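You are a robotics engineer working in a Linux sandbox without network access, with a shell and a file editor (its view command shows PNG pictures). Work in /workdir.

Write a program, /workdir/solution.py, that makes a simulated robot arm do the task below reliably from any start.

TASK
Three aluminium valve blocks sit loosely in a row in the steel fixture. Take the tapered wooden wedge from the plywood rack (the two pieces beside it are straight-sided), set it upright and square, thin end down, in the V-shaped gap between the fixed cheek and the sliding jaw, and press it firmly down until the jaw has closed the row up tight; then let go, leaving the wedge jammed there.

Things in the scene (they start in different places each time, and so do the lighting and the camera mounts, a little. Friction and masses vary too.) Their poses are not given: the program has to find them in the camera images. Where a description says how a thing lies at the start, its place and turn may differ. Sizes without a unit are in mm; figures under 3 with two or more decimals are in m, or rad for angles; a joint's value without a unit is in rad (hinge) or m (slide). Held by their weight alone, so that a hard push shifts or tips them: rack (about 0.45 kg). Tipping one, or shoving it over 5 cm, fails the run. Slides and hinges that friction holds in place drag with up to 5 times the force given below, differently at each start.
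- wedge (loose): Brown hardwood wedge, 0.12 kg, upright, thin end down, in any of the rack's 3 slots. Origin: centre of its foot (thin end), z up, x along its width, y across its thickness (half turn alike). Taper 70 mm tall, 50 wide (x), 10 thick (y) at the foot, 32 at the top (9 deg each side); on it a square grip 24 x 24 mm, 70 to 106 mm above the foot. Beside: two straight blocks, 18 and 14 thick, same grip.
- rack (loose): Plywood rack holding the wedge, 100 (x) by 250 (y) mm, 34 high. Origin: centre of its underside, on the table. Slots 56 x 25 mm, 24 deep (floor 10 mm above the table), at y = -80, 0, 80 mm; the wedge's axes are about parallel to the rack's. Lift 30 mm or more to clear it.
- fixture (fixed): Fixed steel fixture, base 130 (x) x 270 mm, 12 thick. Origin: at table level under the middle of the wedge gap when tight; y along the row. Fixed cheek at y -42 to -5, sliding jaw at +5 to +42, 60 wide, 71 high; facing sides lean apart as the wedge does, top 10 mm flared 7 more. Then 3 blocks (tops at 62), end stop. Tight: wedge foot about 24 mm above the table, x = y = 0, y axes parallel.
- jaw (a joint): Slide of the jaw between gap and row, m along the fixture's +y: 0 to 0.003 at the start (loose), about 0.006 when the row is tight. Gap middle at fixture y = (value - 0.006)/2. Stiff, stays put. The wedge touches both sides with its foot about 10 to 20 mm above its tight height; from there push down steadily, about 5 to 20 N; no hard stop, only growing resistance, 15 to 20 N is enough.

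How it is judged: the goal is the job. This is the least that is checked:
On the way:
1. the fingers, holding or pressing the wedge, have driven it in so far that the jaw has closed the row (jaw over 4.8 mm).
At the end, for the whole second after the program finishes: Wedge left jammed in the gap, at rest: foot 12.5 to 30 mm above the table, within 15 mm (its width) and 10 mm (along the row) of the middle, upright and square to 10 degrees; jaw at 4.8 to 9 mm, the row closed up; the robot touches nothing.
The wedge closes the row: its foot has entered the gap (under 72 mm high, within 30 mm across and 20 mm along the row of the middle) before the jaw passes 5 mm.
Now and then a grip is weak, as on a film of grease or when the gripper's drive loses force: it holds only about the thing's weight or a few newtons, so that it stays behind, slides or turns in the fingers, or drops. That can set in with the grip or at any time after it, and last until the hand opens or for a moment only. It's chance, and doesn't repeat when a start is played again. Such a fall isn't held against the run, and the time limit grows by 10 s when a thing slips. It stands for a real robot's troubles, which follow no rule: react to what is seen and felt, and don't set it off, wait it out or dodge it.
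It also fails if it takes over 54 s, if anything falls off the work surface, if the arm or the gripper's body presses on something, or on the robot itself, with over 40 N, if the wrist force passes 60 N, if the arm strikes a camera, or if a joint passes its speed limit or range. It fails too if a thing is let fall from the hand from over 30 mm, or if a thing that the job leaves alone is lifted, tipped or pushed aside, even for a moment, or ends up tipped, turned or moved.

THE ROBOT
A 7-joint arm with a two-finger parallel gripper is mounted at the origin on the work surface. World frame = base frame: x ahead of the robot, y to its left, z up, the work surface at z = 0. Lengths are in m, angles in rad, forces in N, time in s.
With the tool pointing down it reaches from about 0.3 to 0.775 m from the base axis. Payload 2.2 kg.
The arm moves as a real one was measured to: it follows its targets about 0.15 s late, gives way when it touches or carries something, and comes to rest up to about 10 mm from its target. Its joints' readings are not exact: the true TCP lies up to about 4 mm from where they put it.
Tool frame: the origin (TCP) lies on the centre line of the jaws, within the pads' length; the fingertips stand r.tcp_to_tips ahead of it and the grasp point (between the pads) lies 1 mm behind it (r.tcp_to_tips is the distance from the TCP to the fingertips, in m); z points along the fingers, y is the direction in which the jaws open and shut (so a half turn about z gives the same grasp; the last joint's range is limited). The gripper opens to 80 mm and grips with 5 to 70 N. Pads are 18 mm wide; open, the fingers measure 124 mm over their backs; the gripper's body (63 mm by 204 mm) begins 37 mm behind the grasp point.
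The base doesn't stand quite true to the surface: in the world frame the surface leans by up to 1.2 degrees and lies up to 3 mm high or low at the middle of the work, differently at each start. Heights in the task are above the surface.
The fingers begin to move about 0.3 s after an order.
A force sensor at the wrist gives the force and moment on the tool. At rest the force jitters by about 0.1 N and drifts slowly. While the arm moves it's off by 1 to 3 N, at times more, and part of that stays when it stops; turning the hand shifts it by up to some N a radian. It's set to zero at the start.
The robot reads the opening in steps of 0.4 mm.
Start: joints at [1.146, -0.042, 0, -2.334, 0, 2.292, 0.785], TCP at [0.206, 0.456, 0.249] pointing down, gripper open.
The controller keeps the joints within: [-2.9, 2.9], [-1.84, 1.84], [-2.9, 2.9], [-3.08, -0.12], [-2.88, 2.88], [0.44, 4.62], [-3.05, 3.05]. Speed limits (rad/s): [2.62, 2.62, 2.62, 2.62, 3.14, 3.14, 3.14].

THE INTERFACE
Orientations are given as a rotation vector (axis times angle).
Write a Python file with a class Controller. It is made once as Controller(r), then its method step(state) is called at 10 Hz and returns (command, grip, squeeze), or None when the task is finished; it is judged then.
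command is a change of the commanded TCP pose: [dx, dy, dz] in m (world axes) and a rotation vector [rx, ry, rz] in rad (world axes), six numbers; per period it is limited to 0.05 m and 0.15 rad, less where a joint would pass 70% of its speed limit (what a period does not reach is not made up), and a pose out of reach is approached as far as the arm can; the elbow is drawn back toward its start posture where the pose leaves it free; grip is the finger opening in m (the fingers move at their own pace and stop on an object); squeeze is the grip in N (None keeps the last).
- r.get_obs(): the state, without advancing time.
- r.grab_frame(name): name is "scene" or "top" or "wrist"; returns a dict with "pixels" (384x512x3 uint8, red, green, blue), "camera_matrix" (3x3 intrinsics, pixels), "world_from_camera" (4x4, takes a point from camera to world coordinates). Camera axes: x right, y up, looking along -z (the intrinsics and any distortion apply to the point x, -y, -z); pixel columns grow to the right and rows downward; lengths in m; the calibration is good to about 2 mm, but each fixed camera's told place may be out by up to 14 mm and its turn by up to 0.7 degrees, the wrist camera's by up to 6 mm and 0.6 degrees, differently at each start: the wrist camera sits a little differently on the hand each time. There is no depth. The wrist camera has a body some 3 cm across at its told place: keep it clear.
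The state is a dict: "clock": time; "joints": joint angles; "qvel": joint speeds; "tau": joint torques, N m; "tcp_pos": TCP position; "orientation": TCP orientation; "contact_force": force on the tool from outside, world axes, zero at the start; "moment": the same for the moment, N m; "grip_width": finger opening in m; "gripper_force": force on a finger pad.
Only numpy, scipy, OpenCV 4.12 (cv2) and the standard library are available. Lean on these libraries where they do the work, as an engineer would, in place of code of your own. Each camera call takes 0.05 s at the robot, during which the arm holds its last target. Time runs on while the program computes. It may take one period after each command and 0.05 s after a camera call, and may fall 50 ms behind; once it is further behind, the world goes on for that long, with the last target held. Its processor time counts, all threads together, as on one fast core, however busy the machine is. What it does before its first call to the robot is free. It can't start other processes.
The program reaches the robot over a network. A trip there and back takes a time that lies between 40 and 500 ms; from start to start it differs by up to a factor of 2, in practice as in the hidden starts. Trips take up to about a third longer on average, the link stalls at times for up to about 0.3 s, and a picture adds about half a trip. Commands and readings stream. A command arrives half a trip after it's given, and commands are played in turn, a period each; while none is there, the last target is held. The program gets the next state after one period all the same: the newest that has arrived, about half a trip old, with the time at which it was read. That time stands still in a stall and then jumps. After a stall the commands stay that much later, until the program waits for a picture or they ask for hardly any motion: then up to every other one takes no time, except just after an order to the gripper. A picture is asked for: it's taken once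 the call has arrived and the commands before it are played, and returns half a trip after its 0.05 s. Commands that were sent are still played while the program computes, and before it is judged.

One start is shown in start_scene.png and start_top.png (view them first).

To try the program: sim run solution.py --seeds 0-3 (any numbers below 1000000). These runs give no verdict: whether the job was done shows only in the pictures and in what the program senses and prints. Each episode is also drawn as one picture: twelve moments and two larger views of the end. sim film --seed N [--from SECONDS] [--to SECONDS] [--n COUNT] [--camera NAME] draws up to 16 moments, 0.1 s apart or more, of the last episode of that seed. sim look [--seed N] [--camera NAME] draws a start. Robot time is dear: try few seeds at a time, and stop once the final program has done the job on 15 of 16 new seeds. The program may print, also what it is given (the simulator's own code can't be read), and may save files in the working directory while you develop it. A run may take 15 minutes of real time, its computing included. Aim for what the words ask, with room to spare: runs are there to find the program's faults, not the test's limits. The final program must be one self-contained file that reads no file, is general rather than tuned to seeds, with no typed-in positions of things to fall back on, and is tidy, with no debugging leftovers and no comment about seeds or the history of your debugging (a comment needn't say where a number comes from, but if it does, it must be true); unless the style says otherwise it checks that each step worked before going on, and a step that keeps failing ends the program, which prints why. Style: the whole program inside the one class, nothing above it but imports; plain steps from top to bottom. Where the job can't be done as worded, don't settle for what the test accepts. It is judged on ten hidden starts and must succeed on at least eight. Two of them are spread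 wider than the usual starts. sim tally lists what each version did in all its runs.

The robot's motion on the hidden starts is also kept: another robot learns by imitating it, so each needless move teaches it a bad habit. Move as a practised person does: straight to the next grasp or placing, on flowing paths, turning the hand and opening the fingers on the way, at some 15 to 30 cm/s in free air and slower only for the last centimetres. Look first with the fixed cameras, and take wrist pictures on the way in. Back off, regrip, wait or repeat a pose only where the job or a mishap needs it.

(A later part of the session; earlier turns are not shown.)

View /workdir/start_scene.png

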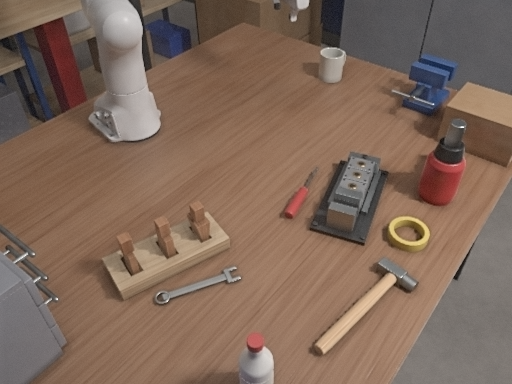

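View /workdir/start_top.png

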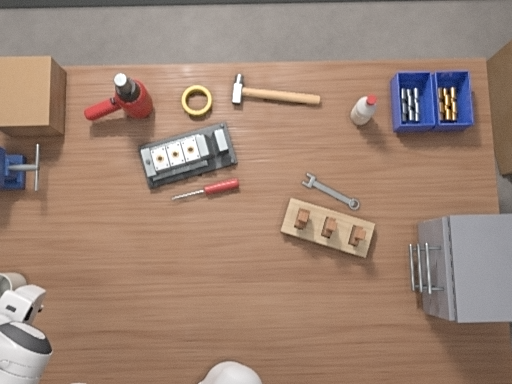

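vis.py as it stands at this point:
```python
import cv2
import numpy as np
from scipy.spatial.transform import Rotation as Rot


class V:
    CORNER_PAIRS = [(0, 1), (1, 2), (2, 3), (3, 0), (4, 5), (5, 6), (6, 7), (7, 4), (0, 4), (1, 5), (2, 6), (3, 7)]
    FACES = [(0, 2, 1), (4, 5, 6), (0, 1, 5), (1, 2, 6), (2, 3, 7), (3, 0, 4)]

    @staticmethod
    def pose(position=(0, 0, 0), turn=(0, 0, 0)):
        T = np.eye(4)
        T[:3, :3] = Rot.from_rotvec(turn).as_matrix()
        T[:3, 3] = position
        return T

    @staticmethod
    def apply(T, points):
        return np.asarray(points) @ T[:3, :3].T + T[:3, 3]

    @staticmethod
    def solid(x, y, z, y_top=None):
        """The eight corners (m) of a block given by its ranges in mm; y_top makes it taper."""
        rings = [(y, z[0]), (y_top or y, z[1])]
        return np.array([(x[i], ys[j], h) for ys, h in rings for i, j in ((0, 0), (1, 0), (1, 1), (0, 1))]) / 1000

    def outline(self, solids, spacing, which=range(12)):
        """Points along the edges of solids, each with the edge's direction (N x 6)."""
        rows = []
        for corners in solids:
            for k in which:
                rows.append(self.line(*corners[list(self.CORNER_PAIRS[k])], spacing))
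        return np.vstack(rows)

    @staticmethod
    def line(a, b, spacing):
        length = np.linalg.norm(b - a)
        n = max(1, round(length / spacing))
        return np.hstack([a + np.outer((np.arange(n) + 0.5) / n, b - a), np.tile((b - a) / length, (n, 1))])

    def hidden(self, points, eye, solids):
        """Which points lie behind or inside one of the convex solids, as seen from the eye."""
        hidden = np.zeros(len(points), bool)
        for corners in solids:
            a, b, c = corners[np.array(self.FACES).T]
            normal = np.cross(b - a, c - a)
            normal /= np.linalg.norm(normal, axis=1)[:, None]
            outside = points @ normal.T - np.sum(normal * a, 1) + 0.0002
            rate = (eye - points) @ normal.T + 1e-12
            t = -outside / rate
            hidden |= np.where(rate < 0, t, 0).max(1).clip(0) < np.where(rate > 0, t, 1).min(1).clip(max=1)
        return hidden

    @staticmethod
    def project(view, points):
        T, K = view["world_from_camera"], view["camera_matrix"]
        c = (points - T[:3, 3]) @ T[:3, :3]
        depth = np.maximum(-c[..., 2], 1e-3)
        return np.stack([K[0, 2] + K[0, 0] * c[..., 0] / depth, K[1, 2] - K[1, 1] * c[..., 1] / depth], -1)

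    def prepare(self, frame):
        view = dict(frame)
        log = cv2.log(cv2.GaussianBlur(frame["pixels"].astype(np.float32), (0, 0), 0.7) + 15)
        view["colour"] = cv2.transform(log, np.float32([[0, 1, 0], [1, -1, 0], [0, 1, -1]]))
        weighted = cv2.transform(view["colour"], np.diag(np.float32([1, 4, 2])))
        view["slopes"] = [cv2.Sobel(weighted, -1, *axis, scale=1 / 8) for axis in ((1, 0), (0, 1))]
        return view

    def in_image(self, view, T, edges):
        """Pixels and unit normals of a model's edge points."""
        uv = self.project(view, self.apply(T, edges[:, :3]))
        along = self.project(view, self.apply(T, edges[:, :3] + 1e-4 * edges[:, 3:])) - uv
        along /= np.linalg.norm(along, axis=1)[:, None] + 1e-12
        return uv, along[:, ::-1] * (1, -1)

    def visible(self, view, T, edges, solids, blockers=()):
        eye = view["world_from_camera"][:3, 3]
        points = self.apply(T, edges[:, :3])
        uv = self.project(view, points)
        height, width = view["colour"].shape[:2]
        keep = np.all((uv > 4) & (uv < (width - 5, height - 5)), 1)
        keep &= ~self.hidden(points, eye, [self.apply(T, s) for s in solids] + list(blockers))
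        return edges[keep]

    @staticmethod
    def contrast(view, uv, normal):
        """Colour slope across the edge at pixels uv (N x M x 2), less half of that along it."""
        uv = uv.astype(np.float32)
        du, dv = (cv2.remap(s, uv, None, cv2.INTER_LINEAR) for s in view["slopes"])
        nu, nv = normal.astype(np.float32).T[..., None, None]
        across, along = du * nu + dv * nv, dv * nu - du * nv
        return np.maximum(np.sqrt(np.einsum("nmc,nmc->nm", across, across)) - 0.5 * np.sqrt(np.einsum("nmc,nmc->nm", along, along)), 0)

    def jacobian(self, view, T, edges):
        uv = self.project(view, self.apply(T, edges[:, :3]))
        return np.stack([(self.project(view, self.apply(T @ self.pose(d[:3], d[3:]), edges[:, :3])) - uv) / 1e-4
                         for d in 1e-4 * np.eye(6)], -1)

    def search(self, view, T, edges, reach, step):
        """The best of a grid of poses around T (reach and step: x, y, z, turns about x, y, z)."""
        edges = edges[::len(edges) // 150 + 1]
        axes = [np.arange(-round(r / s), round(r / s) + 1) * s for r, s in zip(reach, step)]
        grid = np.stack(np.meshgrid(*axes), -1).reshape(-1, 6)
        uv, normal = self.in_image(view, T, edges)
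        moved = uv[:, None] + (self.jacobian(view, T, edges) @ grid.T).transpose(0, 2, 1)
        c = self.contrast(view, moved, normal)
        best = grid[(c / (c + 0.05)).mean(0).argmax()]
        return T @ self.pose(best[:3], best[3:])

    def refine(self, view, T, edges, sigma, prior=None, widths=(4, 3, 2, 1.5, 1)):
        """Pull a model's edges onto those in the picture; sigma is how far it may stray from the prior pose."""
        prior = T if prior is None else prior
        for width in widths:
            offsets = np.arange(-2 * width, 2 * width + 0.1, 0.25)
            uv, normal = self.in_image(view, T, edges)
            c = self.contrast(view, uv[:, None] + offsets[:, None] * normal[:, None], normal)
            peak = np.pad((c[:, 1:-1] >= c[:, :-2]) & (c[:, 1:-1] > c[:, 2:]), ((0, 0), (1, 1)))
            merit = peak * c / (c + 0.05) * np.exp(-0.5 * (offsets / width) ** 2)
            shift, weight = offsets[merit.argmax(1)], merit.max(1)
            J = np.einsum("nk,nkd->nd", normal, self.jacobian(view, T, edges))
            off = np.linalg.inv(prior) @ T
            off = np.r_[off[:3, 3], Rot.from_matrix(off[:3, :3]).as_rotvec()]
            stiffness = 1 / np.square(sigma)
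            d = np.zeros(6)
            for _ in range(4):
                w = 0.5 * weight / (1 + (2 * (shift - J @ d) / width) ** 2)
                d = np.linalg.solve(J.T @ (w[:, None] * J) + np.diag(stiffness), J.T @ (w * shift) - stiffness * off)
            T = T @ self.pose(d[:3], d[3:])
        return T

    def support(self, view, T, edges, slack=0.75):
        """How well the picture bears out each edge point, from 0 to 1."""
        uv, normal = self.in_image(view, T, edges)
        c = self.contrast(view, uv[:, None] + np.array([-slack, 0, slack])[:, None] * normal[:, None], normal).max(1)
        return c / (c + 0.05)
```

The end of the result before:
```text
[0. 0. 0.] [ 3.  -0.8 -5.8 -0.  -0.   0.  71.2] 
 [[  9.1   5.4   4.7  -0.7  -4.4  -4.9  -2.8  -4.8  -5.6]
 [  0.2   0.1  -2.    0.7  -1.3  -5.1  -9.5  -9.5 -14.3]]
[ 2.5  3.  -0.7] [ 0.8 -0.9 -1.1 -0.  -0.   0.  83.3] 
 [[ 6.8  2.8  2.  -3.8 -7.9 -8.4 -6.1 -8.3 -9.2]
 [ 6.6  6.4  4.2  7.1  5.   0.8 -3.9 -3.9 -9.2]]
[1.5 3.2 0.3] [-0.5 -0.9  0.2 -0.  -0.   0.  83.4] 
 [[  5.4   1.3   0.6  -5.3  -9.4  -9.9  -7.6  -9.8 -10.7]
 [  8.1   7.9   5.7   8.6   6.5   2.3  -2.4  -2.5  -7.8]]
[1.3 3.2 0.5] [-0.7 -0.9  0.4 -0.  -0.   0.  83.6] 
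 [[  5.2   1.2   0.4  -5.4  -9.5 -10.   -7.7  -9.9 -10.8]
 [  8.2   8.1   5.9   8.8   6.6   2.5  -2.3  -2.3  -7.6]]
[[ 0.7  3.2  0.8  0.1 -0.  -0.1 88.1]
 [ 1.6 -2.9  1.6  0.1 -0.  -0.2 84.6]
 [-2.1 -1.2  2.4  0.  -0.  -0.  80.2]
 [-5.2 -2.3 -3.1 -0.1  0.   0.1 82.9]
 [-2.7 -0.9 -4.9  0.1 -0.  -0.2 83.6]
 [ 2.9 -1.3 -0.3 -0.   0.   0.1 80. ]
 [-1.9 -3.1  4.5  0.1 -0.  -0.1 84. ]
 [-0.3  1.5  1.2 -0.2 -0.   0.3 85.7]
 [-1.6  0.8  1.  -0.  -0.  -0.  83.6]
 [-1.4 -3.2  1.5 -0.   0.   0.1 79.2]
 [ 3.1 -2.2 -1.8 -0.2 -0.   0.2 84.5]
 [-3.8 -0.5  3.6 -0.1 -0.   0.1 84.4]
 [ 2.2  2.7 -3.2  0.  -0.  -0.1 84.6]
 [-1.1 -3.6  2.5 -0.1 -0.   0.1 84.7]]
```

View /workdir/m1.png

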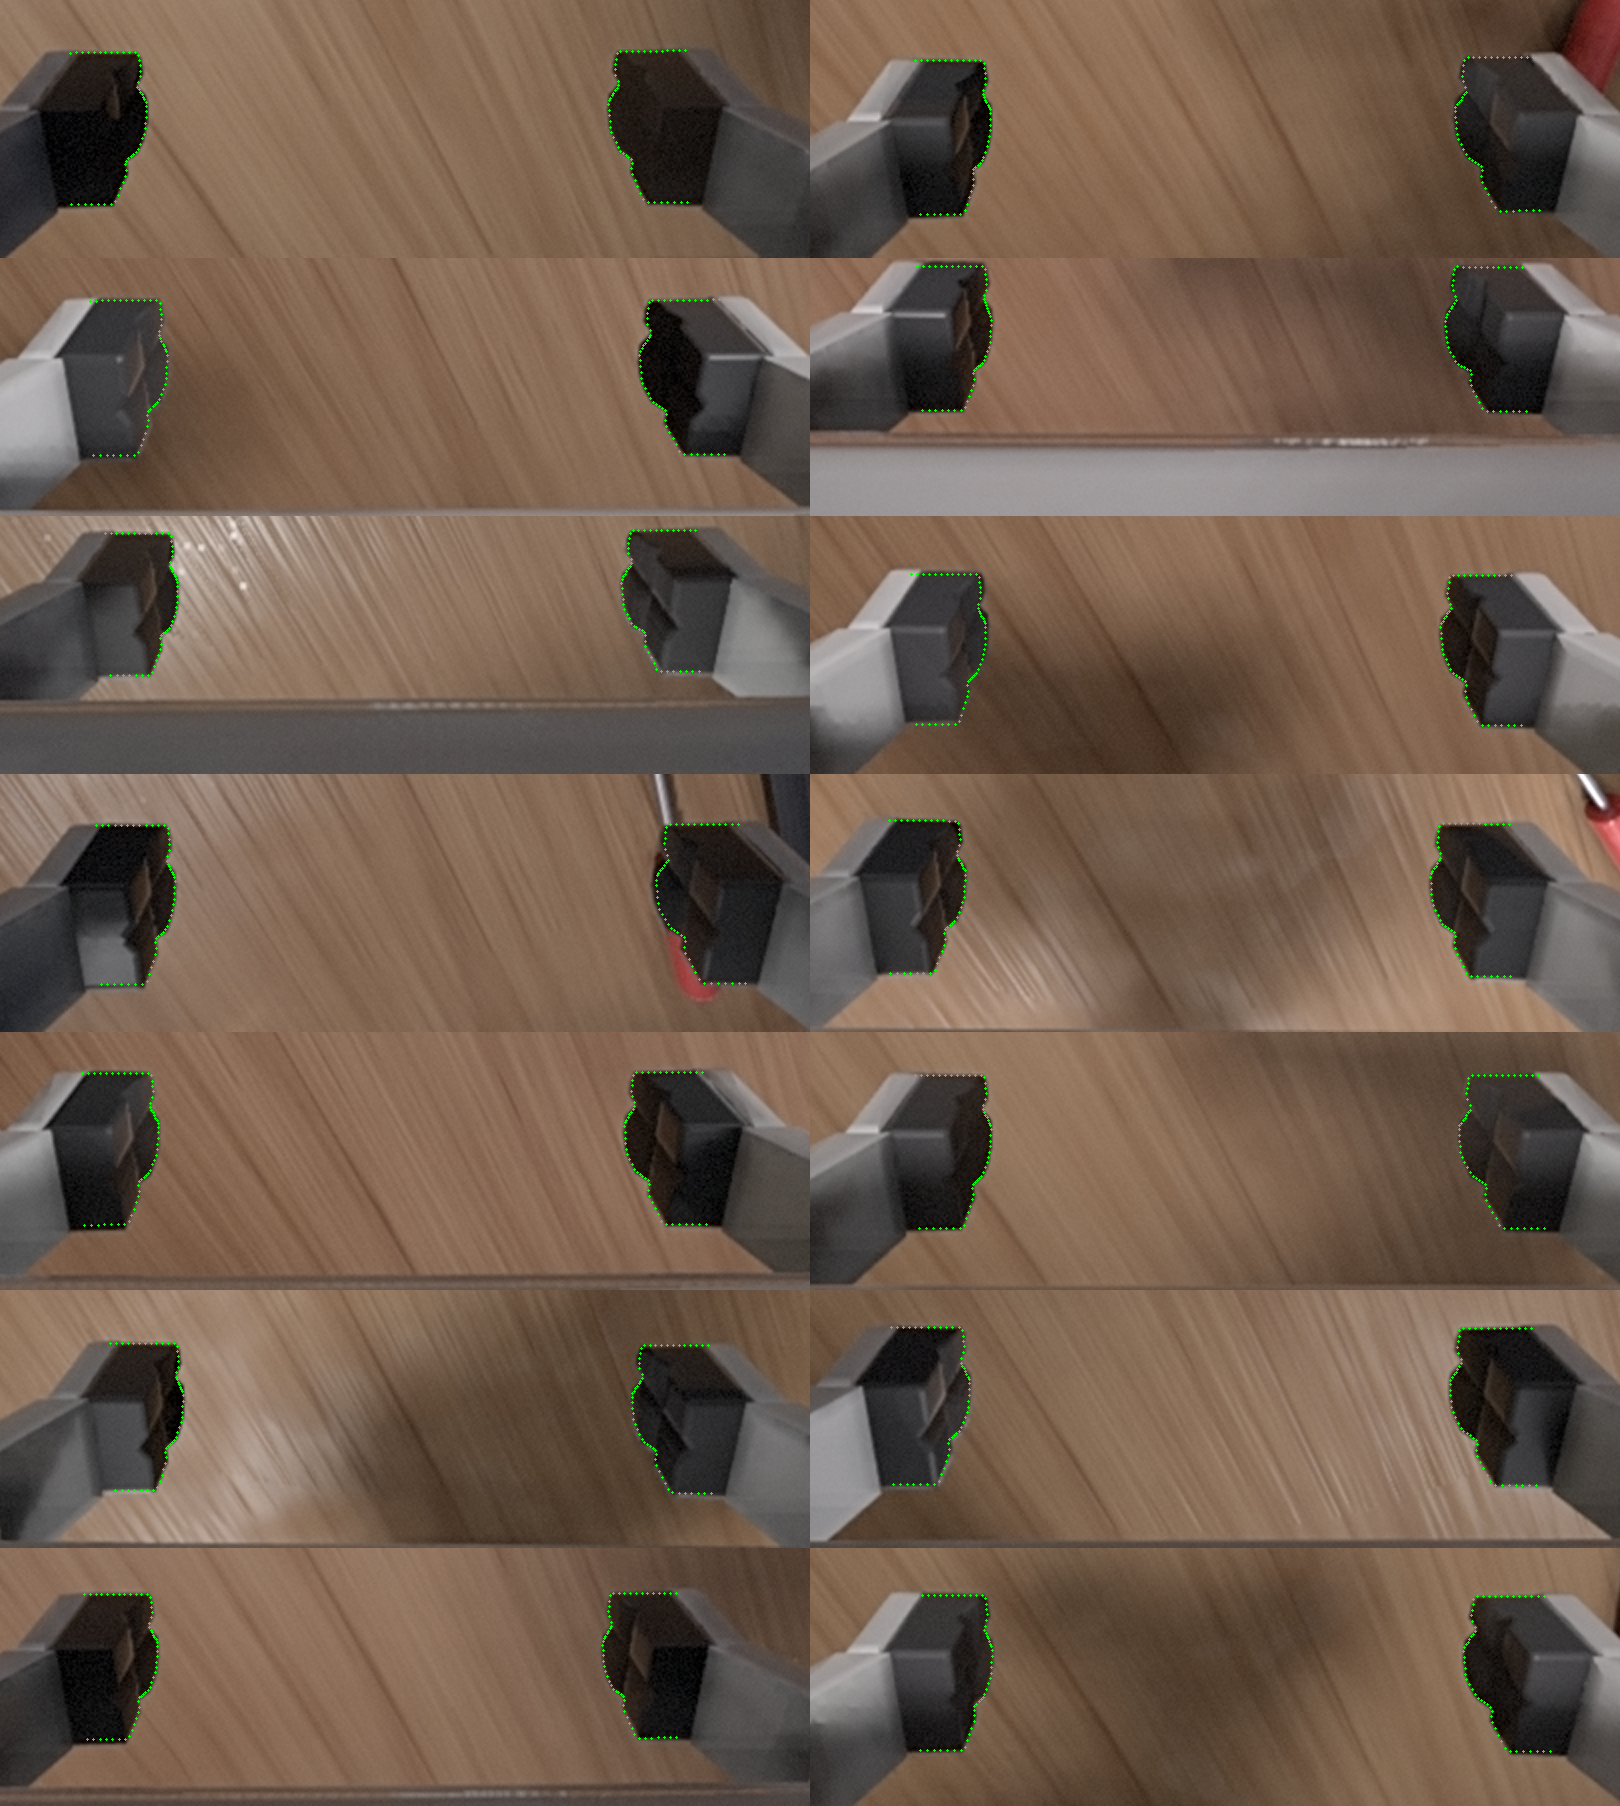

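```bash
cd /workdir; cat > head.txt <<'E'
import cv2
import numpy as np
from scipy.spatial.transform import Rotation as Rot


class Controller:
    """Takes the wedge from the rack and jams it in the fixture.

    The steps are generators that yield one command a period; job() lists them in order.
    Poses are 4x4 matrices in m, the shapes of things are given in mm.
    """

    PERIOD = 0.1
    SLOTS = (-0.08, 0.0, 0.08)
    SLOT_FLOOR = 0.010
    GRASP_HEIGHT = 0.085     # TCP above the wedge's foot
    OPENING = 0.052
    SQUEEZE = 60.0
    PRESS_FORCE = 24.0
    TIGHT_HEIGHT = 0.024     # wedge's foot above the table when the row is tight
    # Outline of a finger pad's inner face as the wrist camera sees it: tool x and z.
    PAD = [(5.9, 7.7), (1.8, 7.5), (1.1, 5.3), (-4.8, 8.2), (-8.9, 6.1), (-9.4, 1.9), (-7.1, -2.8), (-9.3, -2.9), (-10.2, -8.2)]
    EDGES = [(0, 1), (1, 2), (2, 3), (3, 0), (4, 5), (5, 6), (6, 7), (7, 4), (0, 4), (1, 5), (2, 6), (3, 7)]
    TOP_EDGES = range(4, 8)
    FACES = [(0, 2, 1), (4, 5, 6), (0, 1, 5), (1, 2, 6), (2, 3, 7), (3, 0, 4)]

    class Failure(Exception):
        pass

    def __init__(self, r):
        cv2.setNumThreads(1)
        self.r = r
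        self.grip = 0.08
        self.bias = np.zeros(6)
        self.build_models()
        self.steps = self.job()

    def step(self, state):
        self.state = state
        self.tcp = self.pose(state["tcp_pos"], state["orientation"])
        try:
            return next(self.steps, None)
        except self.Failure as why:
            print("Giving up:", why)
            return None

    def note(self, *a):
        pass

    # ------------------------------------------------------------------ the job

    def job(self):
        self.commanded = self.tcp
        self.trail = [self.tcp]
        self.calibrate_wrist_camera()
        self.survey()
        wedge = yield from self.approach_rack()
        yield from self.grasp(wedge)
        yield from self.carry()
        yield from self.insert()
        yield from self.release()

    def calibrate_wrist_camera(self):
        """Find where the camera really sits on the hand from where it sees the finger pads."""
        view = self.prepare(self.r.grab_frame("wrist"))
        self.told_mount = np.linalg.inv(self.tcp) @ view["world_from_camera"]
        lines = []
        for side in (-1, 1):
            pad = np.insert(np.array(self.PAD) / 1000, 1, side * self.state["grip_width"] / 2, axis=1)
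            pad = np.vstack([pad[0] + (0, side * 0.012, 0), pad, pad[-1] + (0, side * 0.007, 0)])
            lines += [self.line(a, b, 0.001) for a, b in zip(pad, pad[1:])]
        edges = np.vstack(lines)
        seen = self.search(view, self.tcp, edges, (0.0075, 0.0075, 0.0075, 0, 0, 0), 0.0015)
        seen = self.refine(view, seen, edges, (0.01, 0.01, 0.01, 0.005, 0.005, 0.005), widths=(2, 1.5, 1))
        good = self.support(view, seen, edges).mean() > 0.6
        self.mount = np.linalg.inv(seen) @ view["world_from_camera"] if good else self.told_mount
        self.note("mount", view, [(seen, edges)], self.support(view, seen, edges).mean())

    def survey(self):
        """Find rack and fixture with the fixed cameras, and which slot seems to hold the wedge."""
        top, scene = (self.prepare(self.r.grab_frame(name)) for name in ("top", "scene"))
        light, red, yellow = cv2.split(top["colour"])
        wood = np.where(yellow > 0.4 * np.median(yellow), red, np.median(red))
        racks = self.find_rectangles(top, light - 4 * wood, 0.034, (0.10, 0.25), self.SLOTS)
        grey = np.clip(1 - (red + yellow) / np.median(red + yellow), 0, 1)
        bases = self.find_rectangles(top, grey, 0.012, (0.13, 0.27))
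        fixtures = [T @ self.pose(turn=(0, 0, a)) @ self.pose((0, -0.077, 0)) for T in bases[:1] for a in (0, np.pi)]
        self.rack, seen = self.locate(top, scene, racks, self.rack_model, "rack")
        self.fixture, _ = self.locate(top, scene, fixtures, self.fixture_model, "fixture")
        self.votes = sum(self.tell_pieces(view, T)[0] for view, T in seen)
        self.note("votes", None, None, self.votes)

    def locate(self, top, scene, guesses, model, name):
        """Fit a model in both fixed cameras; returns the mean pose and what each camera saw."""
        sigma = (0.02, 0.02, 0.003, 0.01, 0.01, 0.1)
        fits = [self.fit(top, T, model, (0.006, 0.006, 0, 0, 0, 0.06), sigma) for T in guesses]
        above, quality = max(fits, key=lambda fit: fit[1])
        if quality < 0.35:
            raise self.Failure(f"the top camera does not show the {name}")
        aside, side_quality = self.fit(scene, above, model, (0.045, 0.045, 0, 0, 0, 0), sigma)
        seen = [(top, above)] + [(scene, aside)] * bool(side_quality > 0.35)
        x, y, _ = np.mean([T[:3, 3] for _, T in seen], 0)
        self.note(name, None, None, ([f[1] for f in fits], side_quality, (aside - above)[:3, 3] * 1000, x, y, self.yaw(above)))
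        return self.pose((x, y, 0), (0, 0, self.yaw(above))), seen

    def tell_pieces(self, view, rack):
        """For each slot: how much better the wedge fits than a straight block does, and the wedge's pose."""
        votes, poses = np.zeros(3), [None] * 3
        slots = [rack @ self.pose((0, y, self.SLOT_FLOOR)) for y in self.SLOTS]
        for i, slot in enumerate(slots):
            blockers = [self.apply(rack, self.rack_slab)] + view.get("fingers", [])
            blockers += [self.apply(T, s) for T in slots if T is not slot for s in self.block_models[0][1]]
            fits = [self.fit(view, slot, model, (0.002, 0.003, 0, 0, 0, 0), (0.002, 0.002, 0.001, 0.01, 0.005, 0.03), blockers, 0.001)
                    for model in [self.wedge_model] + self.block_models]
            votes[i] = fits[0][1] - max(fits[1][1], fits[2][1])
            poses[i] = fits[0][0]
        return votes, poses

    def approach_rack(self):
        self.grip = self.OPENING
        slot = int(self.votes.argmax())
        yield from self.travel(self.hand_at(self.rack @ self.pose((0, self.SLOTS[slot], 0.19))))
        view = yield from self.look()
        self.rack, quality = self.fit(view, self.rack, self.rack_model, (0.03, 0.03, 0, 0, 0, 0.03), (0.02, 0.02, 0.01, 0.015, 0.015, 0.1), view["fingers"])
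        votes, poses = self.tell_pieces(view, self.rack)
        self.note("wrist votes", None, None, (votes, quality, self.rack[:3, 3]))
        self.slot = int(votes.argmax())
        return poses[self.slot]

    def grasp(self, wedge):
        upright = self.pose(wedge[:3, 3], Rot.from_matrix(self.rack[:3, :3]).as_rotvec())
        upright = upright @ self.pose(turn=(0, 0, self.yaw(wedge) - self.yaw(upright)))
        upright[:3, 3] = self.apply(wedge, (0, 0, self.GRASP_HEIGHT))
        goal = self.hand_at(upright)
        yield from self.travel(goal, [self.apply(goal, (0, 0, -0.05))], speed=0.15, trim=True, turn=(0, 0.5))
        yield from self.settle(goal)
        self.grip = 0.0
        for _ in range(15):
            yield self.command(goal)
            if self.state["gripper_force"] > 0.5 * self.SQUEEZE:
                break
        self.held = np.linalg.inv(goal) @ upright @ self.pose((0, 0, -self.GRASP_HEIGHT))
        self.note("grasped", None, None, (self.state["grip_width"], (self.tcp - goal)[:3, 3] * 1000))

    def carry(self):
        here = self.trail[-1]
        goal = self.fixture @ self.pose((0, 0, 0.105)) @ np.linalg.inv(self.held)
        yield from self.travel(goal, [self.apply(here, (0, 0, -0.16))], turn=(0.2, 1))

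    def insert(self):
        view = yield from self.look()
        wedge, q = self.fit(view, view["tcp"] @ self.held, self.wedge_model, (0.004, 0, 0.008, 0, 0, 0), (0.005, 0.002, 0.005, 0.01, 0.05, 0.01), view["fingers"], 0.001)
        self.note("held", None, None, (q, (np.linalg.inv(view["tcp"] @ self.held) @ wedge).round(4)))
        self.held = np.linalg.inv(view["tcp"]) @ wedge
        blockers = view["fingers"] + [self.apply(wedge, s) for s in self.wedge_model[1]]
        self.fixture, q = self.fit(view, self.fixture, self.fixture_model, (0.03, 0.03, 0, 0, 0, 0.03), (0.02, 0.02, 0.01, 0.015, 0.015, 0.1), blockers)
        self.note("fixture", None, None, (q, self.fixture.round(4)))
        at = lambda z: self.fixture @ self.pose((0, -0.001, z)) @ np.linalg.inv(self.held)
        rest = self.state["contact_force"]
        yield from self.travel(at(0.05), [at(0.085)[:3, 3]], speed=0.08, trim=True, turn=(0, 0.5), end_speed=0.03)
        z = 0.05
        for _ in range(60):
            force = (self.state["contact_force"] - rest)[2]
            self.note("press", None, None, (z * 1000, (np.linalg.inv(self.fixture) @ self.tcp @ self.held)[:3, 3] * 1000, self.state["contact_force"] - rest))
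            if force > self.PRESS_FORCE:
                break
            z -= np.clip(0.03 * (1.2 - force / self.PRESS_FORCE), 0.005, 0.03) * self.PERIOD
            yield self.command(at(z))

    def release(self):
        self.grip = self.OPENING
        here = self.tcp
        yield from self.travel(here)
        for _ in range(15):
            self.note("open", None, None, ((np.linalg.inv(self.fixture) @ self.tcp @ self.held)[:3, 3] * 1000, self.state["contact_force"], self.state["grip_width"]))
            if self.state["grip_width"] > 0.035:
                break
            yield self.command(here)
        yield from self.travel(here @ self.pose((0, 0, -0.07)))
        view = yield from self.look()
        wedge, q = self.fit(view, here @ self.held, self.wedge_model, (0.004, 0.004, 0.008, 0, 0, 0), (0.005, 0.005, 0.005, 0.02, 0.05, 0.02), view["fingers"], 0.001)
        blockers = view["fingers"] + [self.apply(wedge, s) for s in self.wedge_model[1]]
        self.fixture, q2 = self.fit(view, self.fixture, self.fixture_model, (0.004, 0.004, 0, 0, 0, 0), (0.02, 0.02, 0.01, 0.015, 0.015, 0.1), blockers)
        self.note("end", None, None, (q, q2, (np.linalg.inv(self.fixture) @ wedge).round(4)))

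    # ------------------------------------------------------------------ moving

    def command(self, goal, trim=False):
        """The command that takes the hand to goal. With trim, the arm's standing error is learnt and made up for."""
        self.trail = self.trail[-7:] + [goal]
        if trim:
            errors = np.array([self.offset(self.tcp, T) for T in self.trail])
            way = self.trail[-1][:3, 3] - self.trail[0][:3, 3]
            error = errors[np.linalg.norm(errors[:, :3], axis=1).argmin()]
            if np.linalg.norm(way) > 0.003:
                error[:3] -= way * (error[:3] @ way) / (way @ way) * 0
            limit = np.repeat((0.015, 0.05), 3)
            self.bias = np.clip(self.bias + 0.15 * error, -limit, limit)
        target = self.moved(goal, self.bias)
        change = self.offset(self.commanded, target)
        self.commanded = target
        return change, self.grip, self.SQUEEZE

    def travel(self, goal, via=(), speed=0.28, trim=False, turn=(0, 1), end_speed=0.0):
        """Move on a flowing path: straight lines by way of the via points, with rounded corners."""
        start = self.trail[-1]
        corners = np.array([start[:3, 3], *via, goal[:3, 3]])
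        points = [corners[0]]
        t = np.linspace(0, 1, 12)[:, None]
        for before, corner, after in zip(corners, corners[1:], corners[2:]):
            a, b = (corner + (p - corner) * min(0.5, 0.06 / (np.linalg.norm(p - corner) + 1e-9)) for p in (before, after))
            points.extend((1 - t) ** 2 * a + 2 * t * (1 - t) * corner + t ** 2 * b)
        points = np.array(points + [corners[-1]])
        along = np.r_[0, np.cumsum(np.linalg.norm(np.diff(points, axis=0), axis=1) + 1e-9)]
        rotation = self.offset(start, goal)[3:]
        ramp = 0.3 + speed
        duration = max(along[-1] / speed + ramp, 2 * np.linalg.norm(rotation) / (turn[1] - turn[0]) / 1.2)
        n = int(np.ceil(duration / self.PERIOD))
        time = (np.arange(n) + 0.5) * self.PERIOD
        pace = self.ease(time / ramp) * np.maximum(self.ease(time[::-1] / ramp), end_speed / speed)
        for share in np.cumsum(pace) / pace.sum():
            T = self.moved(start, np.r_[0, 0, 0, rotation * self.ease((share - turn[0]) / (turn[1] - turn[0]))])
            T[:3, 3] = [np.interp(share * along[-1], along, axis) for axis in points.T]
            yield self.command(T, trim)

    def settle(self, goal):
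        for _ in range(12):
            error = np.linalg.inv(goal) @ self.tcp
            if np.all(np.abs(error[:3, 3]) < (0.002, 0.002, 0.005)):
                break
            yield self.command(goal, trim=True)

    def look(self):
        """A wrist picture, with the camera's pose corrected and the fingers as things that hide others."""
        for _ in range(1):
            yield self.command(self.trail[-1])
        view = self.prepare(self.r.grab_frame("wrist"))
        view["tcp"] = view["world_from_camera"] @ np.linalg.inv(self.told_mount)
        view["world_from_camera"] = view["tcp"] @ self.mount
        self.step_state(self.r.get_obs())
        half = self.state["grip_width"] * 500
        view["fingers"] = [self.apply(view["tcp"] @ self.pose(turn=(0, 0, a)), s) for a in (0, np.pi) for s in (
            self.solid((-11, 11), (half - 1, half + 18), (-12, 9)),
            self.solid((-13, 13), (half + 5, half + 32), (-45, -10), (half + 5, half + 19)))]
        self.note("look", None, None, (self.offset(self.trail[-1], view["tcp"]) * 1000, self.offset(self.trail[-1], self.tcp) * 1000))
        return view

    def step_state(self, state):
        self.state = state
        self.tcp = self.pose(state["tcp_pos"], state["orientation"])

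    def hand_at(self, T):
        """The hand's pose that points down T's z axis at T's origin, the jaws along its y."""
        return T @ self.pose(turn=(np.pi, 0, 0))

    @staticmethod
    def ease(x):
        x = np.clip(x, 0, 1)
        return x * x * (3 - 2 * x)

    @staticmethod
    def yaw(T):
        return np.arctan2(T[1, 0], T[0, 0])

    @staticmethod
    def offset(A, B):
        """Shift and turn, in world axes, that take pose A to pose B."""
        return np.r_[B[:3, 3] - A[:3, 3], Rot.from_matrix(B[:3, :3] @ A[:3, :3].T).as_rotvec()]

    def moved(self, T, offset):
        result = self.pose(turn=offset[3:]) @ T
        result[:3, 3] = T[:3, 3] + offset[:3]
        return result

    # ------------------------------------------------------------------ seeing

    def build_models(self):
        """A model is a list of edge points and the solids that can hide them."""
        grip = self.solid((-12, 12), (-12, 12), (70, 106))
        taper = self.solid((-25, 25), (-5, 5), (0, 70), (-16, 16))
        self.wedge_model = self.outline([taper, grip], 0.003), [taper, grip]
        blocks = [self.solid((-25, 25), (-half, half), (0, 70)) for half in (9, 7)]
        self.block_models = [(self.outline([block, grip], 0.003), [block, grip]) for block in blocks]

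        self.rack_slab = self.solid((-50, 50), (-125, 125), (0, 34))
        slots = [self.solid((-28, 28), (1000 * y - 12.5, 1000 * y + 12.5), (10, 34)) for y in self.SLOTS]
        pieces = [s + (0, y, self.SLOT_FLOOR) for y in self.SLOTS for s in (blocks[0], grip)]
        edges = [self.outline([self.rack_slab], 0.006), self.outline(slots + pieces[1::2], 0.006, self.TOP_EDGES)]
        self.rack_model = np.vstack(edges), [self.rack_slab] + pieces

        base = self.solid((-65, 65), (-58, 212), (0, 12))
        cheek = self.solid((-30, 30), (-42, -3), (12, 71), (-42, -18))
        jaw = self.solid((-30, 30), (0, 37.5), (12, 71), (13.5, 37.5))
        row = self.solid((-30, 30), (42, 172), (12, 62))
        stop = self.solid((-39, 39), (173, 198), (12, 62))
        rails = [self.solid(x, (30, 190), (12, 32)) for x in ((-48, -35), (35, 48))]
        edges = [self.outline([base, stop] + rails, 0.006, self.TOP_EDGES), self.outline([cheek], 0.003, self.TOP_EDGES),
                 self.outline([jaw, row], 0.005, (5, 7))]
        self.fixture_model = np.vstack(edges), [base, cheek, jaw, row, stop] + rails

    def find_rectangles(self, view, feature, height, size, spots=()):
        """Likely poses of a rectangle in which feature is higher than on all four sides and at the spots on its long axis."""
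        cell, n = 0.006, 200
        u, v = (np.indices((n, n), np.float32) - n / 2) * cell
        ahead = 0.5
        pixels = self.project(view, np.dstack([u + ahead, v, np.full_like(u, height)])).astype(np.float32)
        plan = cv2.remap(feature.astype(np.float32), pixels, None, cv2.INTER_LINEAR, borderMode=cv2.BORDER_REPLICATE)
        w, l = size
        found = []
        for angle in np.radians(np.arange(-90, 90, 6)):
            c, s = float(np.cos(angle)), float(np.sin(angle))
            x, y = u * c - v * s, u * s + v * c
            turned = cv2.remap(plan, y / cell + n / 2, x / cell + n / 2, cv2.INTER_LINEAR, borderMode=cv2.BORDER_REPLICATE)

            def mean(x0, y0, dx, dy):
                box = cv2.blur(turned, (int(dy / cell) | 1, int(dx / cell) | 1))
                return np.roll(box, (-round(x0 / cell), -round(y0 / cell)), (0, 1))

            steps = [mean(k * (w / 2 - 0.012), 0, 0.015, l) - mean(k * (w / 2 + 0.012), 0, 0.015, l) for k in (-1, 1)]
            steps += [mean(0, k * (l / 2 - 0.012), w, 0.015) - mean(0, k * (l / 2 + 0.012), w, 0.015) for k in (-1, 1)]
            steps += [(mean(0.04, p, 0.015, 0.03) + mean(-0.04, p, 0.015, 0.03)) / 2 - mean(0, p, 0.04, 0.025) for p in spots]
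            score = np.min(steps, 0) + 0.3 * np.mean(steps, 0)
            reach = np.hypot(x + ahead, y)
            score[(reach < 0.25) | (reach > 0.82) | (np.hypot(u, v) > 0.52)] = -1
            best = np.unravel_index(score.argmax(), score.shape)
            found.append((score[best], self.pose((x[best] + ahead, y[best], 0), (0, 0, angle))))
        poses = []
        for _, T in sorted(found, key=lambda item: -item[0]):
            if all(np.linalg.norm(T[:3, 3] - P[:3, 3]) > 0.05 for P in poses):
                poses.append(T)
        return poses[:3]

    def fit(self, view, T, model, reach, sigma, blockers=(), step=0.003):
        """Search around pose T for a model and refine it; returns the pose and how well the picture bears it out."""
        edges = self.visible(view, T, *model, blockers)
        if len(edges) < 30:
            return T, 0.0
        found = self.search(view, T, edges, reach, step)
        edges = self.visible(view, found, *model, blockers)
        if len(edges) < 30:
            return T, 0.0
        found = self.refine(view, found, edges, sigma, prior=T)
        self.note(None, view, [(found, edges)], None)
        return found, self.support(view, found, edges).mean()

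E
python3 - <<'E'
s=open('vis.py').read()
s=s[s.index('    @staticmethod\n    def pose'):].replace('CORNER_PAIRS','EDGES')
s=s.replace('''for r, s in zip(reach, step)]''','''for r, s in zip(reach, np.repeat((step, 0.03), 3))]''').replace("widths=(4, 3, 2, 1.5, 1)","widths=(3, 2, 1.5, 1)")
open('solution.py','w').write(open('head.txt').read()+s)
E
cat > devtail.txt <<'E'


import pickle, time, os
_C=Controller
class _R:
    def __init__(s,r): s.r=r; s.frames=[]; s.tcp_to_tips=r.tcp_to_tips
    def get_obs(s): return s.r.get_obs()
    def grab_frame(s,n):
        f=s.r.grab_frame(n); s.frames.append((n,dict(f),s.r.get_obs())); return f
class Controller(_C):
    def __init__(s,r):
        np.set_printoptions(precision=3,suppress=True,linewidth=200,legacy='1.25')
        s.log=[];s.draws=[]
        _C.__init__(s,_R(r))
    def note(s,tag,view,items,val):
        if tag: print('%.1f'%s.state['clock'],tag,str(val).replace('array','').replace('\n',' '))
        if view is not None: s.draws.append((len(s.r.frames),view['pixels'],[s.project(view,s.apply(T,e[:,:3])) for T,e in items]))
    def step(s,st):
        try: c=_C.step(s,st)
        except Exception:
            import traceback; print(traceback.format_exc()); c=None
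        s.log.append((st,s.trail[-1],s.commanded,s.grip))
        if c is None:
            k='%04d'%(abs(s.r.frames[1][1]['world_from_camera'][:3,3].sum())*1e6%1e4)
            print('key',k)
            pickle.dump((s.log,s.r.frames,s.draws),open('/workdir/data/r_%s.pkl'%k,'wb'))
        return c
E
cat > off.py <<'E'
# offline survey test on the recorded still frames
import pickle,glob,time,sys
exec(open('solution.py').read()+open('devtail.txt').read())
class Fake:
    tcp_to_tips=0.008
    def __init__(s,D): s.D=D
    def grab_frame(s,n): return s.D[n]
    def get_obs(s): return s.D['st']
ims=[]
for F in sorted(glob.glob('data/s_*')):
    D=pickle.load(open(F,'rb'));c=Controller(Fake(D));t=time.process_time()
    c.step(D['st']);print('cpu',time.process_time()-t)
    for n in ('top','scene'):
        f=D[n];u=c.project(f,c.apply(c.rack,(0,0,.06))).astype(int)
        ims.append(cv2.resize(cv2.getRectSubPix(f['pixels'],(120,120),tuple(u.astype(float)))[...,::-1],None,fx=2.4,fy=2.4,interpolation=cv2.INTER_CUBIC))
cv2.imwrite('m1.png',np.vstack([np.hstack(ims[k::2][i:i+7]) for i in (0,7) for k in (0,1)]))
E
python3 off.py
```

View /workdir/m1.png

```text
0.0 mount 0.88020366
0.0 rack ([0.7709978, 0.40333253, 0.47253385], 0.72296065, ([ 20.284, -23.347,  -0.607]), 0.5663863488163954, -0.3335858541775595, 0.41453580525420447)
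0.0 fixture ([0.7709978, 0.6850881], 0.7410917, ([ 19.461, -22.444,  -1.147]), 0.5690695477273597, 0.23865402519107504, 0.31516154542404756)
0.0 votes [-0.067 -0.113  0.111]
cpu 0.9200700819999998
0.0 mount 0.84680074
0.0 rack ([0.730125, 0.35586435, 0.29678583], 0.6917339, ([-12.281,   6.577,   2.047]), 0.3886085329738861, -0.1621226035324215, 0.3469568455863131)
0.0 fixture ([0.7832357, 0.6861615], 0.77022964, ([-18.891,  17.922,   1.619]), 0.4773553100733613, 0.1842942996382107, -0.3412292641064237)
0.0 votes [-0.076 -0.029 -0.067]
cpu 0.8989696180000002
0.0 mount 0.8030795
0.0 rack ([0.7657804, 0.4433474, 0.30610085], 0.69935215, ([ 0.889,  9.208, -2.288]), 0.652554085254847, -0.2986822927665448, 0.19177377517411978)
0.0 fixture ([0.76964265, 0.67461264], 0.75511444, ([8.341, 0.652, 1.12 ]), 0.5620585860015914, 0.013592898390340872, 0.05790793859840933)
0.0 votes [-0.048 -0.021  0.129]
cpu 0.8892769889999999
0.0 mount 0.799501
0.0 rack ([0.7689497, 0.40055522, 0.3050775], 0.7481939, ([ 6.25 , -9.68 ,  1.253]), 0.5886934497812665, -0.26741374722733224, 0.4432894373336638)
0.0 fixture ([0.7865473, 0.69432855], 0.81672734, ([-6.19 , -3.009,  0.659]), 0.5392488681539784, 0.2478589864755958, -0.15986246310733737)
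0.0 votes [-0.052 -0.023  0.096]
cpu 0.9461981870000002
0.0 mount 0.83577114
0.0 rack ([0.7156649, 0.3766788, 0.3353554], 0.663017, ([-1.64 ,  1.696,  2.537]), 0.6643687239513407, -0.1429689684916715, 0.07103539902190341)
0.0 fixture ([0.7687048, 0.6751134], 0.71871716, ([-6.929,  6.999,  0.654]), 0.5802178112010362, 0.19330339343121408, -0.3031059022388403)
0.0 votes [ 0.098 -0.099 -0.078]
cpu 0.9214668609999999
0.0 mount 0.80221856
0.0 rack ([0.7539204, 0.3370912, 0.29959458], 0.70432806, ([-14.128,   4.426,  -0.343]), 0.4665784229585725, -0.2868173285445167, -0.6555092828967156)
0.0 fixture ([0.7570944, 0.66736263], 0.78880036, ([-16.984,   3.842,   1.983]), 0.5442070992341411, 0.08375345134731925, -0.29246066802938564)
0.0 votes [-0.097 -0.04   0.097]
cpu 1.017591072
0.0 mount 0.8405422
0.0 rack ([0.7562875, 0.2702037, 0.39832765], 0.69960386, ([-0.783,  4.932,  2.708]), 0.4267521709861519, -0.2119858033989463, 0.14650831475484438)
0.0 fixture ([0.76465213, 0.6541645], 0.6895538, ([-6.788, 10.279,  0.599]), 0.40545641749007955, 0.1380398763182129, -0.081008771205347)
0.0 votes [-0.096 -0.101  0.023]
cpu 0.89412292
0.0 mount 0.85657287
0.0 rack ([0.7424386, 0.33693418, 0.33936945], 0.6760789, ([19.901, -0.54 , -1.302]), 0.4910120223807788, -0.31975164636413445, -0.3771178149234169)
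0.0 fixture ([0.77853465, 0.68818265], 0.71396244, ([ 25.252, -13.348,  -1.068]), 0.5171183752673469, 0.16923904635960482, 0.1965938826404885)
0.0 votes [-0.096 -0.142  0.086]
cpu 1.0257604130000004
0.0 mount 0.8239619
0.0 rack ([0.77889663, 0.5705366, 0.37464938], 0.67121387, ([-8.68 , 11.195,  1.161]), 0.4941575849725454, -0.15077486835423495, -0.1895403367492328)
0.0 fixture ([0.7732691, 0.6778016], 0.7118093, ([-1.096, 11.216,  1.261]), 0.5644387393781817, 0.056471581512095755, -0.18489590290970723)
0.0 votes [ 0.15  -0.114 -0.073]
cpu 0.9358235399999995
0.0 mount 0.793301
0.0 rack ([0.75704044, 0.47243723, 0.29156962], 0.69585663, ([-19.218,  -0.792,   1.05 ]), 0.5772378096033675, -0.2496298050934604, -0.14496807204295337)
0.0 fixture ([0.77955854, 0.6903489], 0.76112974, ([-19.413,   2.619,   0.042]), 0.638947151135349, 0.13216678974882085, 0.19230168896408906)
0.0 votes [-0.107  0.076 -0.066]
cpu 0.9845591450000004
0.0 mount 0.7687709
0.0 rack ([0.7731798, 0.34730887, 0.36950487], 0.6738422, ([  9.593, -16.607,  -1.481]), 0.4039710453538005, -0.13957101511356673, 0.052507213963560735)
0.0 fixture ([0.77313286, 0.68131244], 0.7718041, ([ 10.271, -23.247,  -0.421]), 0.5465146032807919, 0.11955133062811661, -0.3206395983358226)
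0.0 votes [-0.113  0.026 -0.113]
cpu 0.9860631869999992
0.0 mount 0.8456044
0.0 rack ([0.78733253, 0.33461824, 0.32288435], 0.6880731, ([  7.458, -17.416,  -2.259]), 0.619581846213761, -0.20667341253728727, -0.13640996822794596)
0.0 fixture ([0.7866286, 0.70377445], 0.6588523, ([ 15.708, -26.954,  -1.23 ]), 0.5978080494661946, 0.110480585802891, -0.22698868536691813)
0.0 votes [ 0.083 -0.111 -0.064]
cpu 0.9999598230000011
0.0 mount 0.85096556
0.0 rack ([0.7535233, 0.3077561, 0.39278427], 0.72343445, ([12.108,  2.785,  2.249]), 0.5904217971455646, -0.33489874431125494, -0.3116917332449437)
0.0 fixture ([0.7441053, 0.6500684], 0.73501503, ([ 9.593, 11.93 ,  0.905]), 0.6481009353149831, 0.20378119560935265, -0.24427673870021963)
0.0 votes [ 0.119 -0.085 -0.127]
cpu 1.066020593000001
0.0 mount 0.832488
0.0 rack ([0.73464596, 0.3448242, 0.36415124], 0.7149224, ([-15.527, -15.356,  -0.711]), 0.6188819799558525, -0.2096126080491158, 0.5056101704860789)
0.0 fixture ([0.67721933, 0.57533437], 0.78610474, ([-15.425, -19.9  ,  -0.49 ]), 0.5262017173990597, 0.16501558811332975, -0.16816260371896224)
0.0 votes [-0.045  0.093 -0.069]
cpu 1.0492514120000003
```

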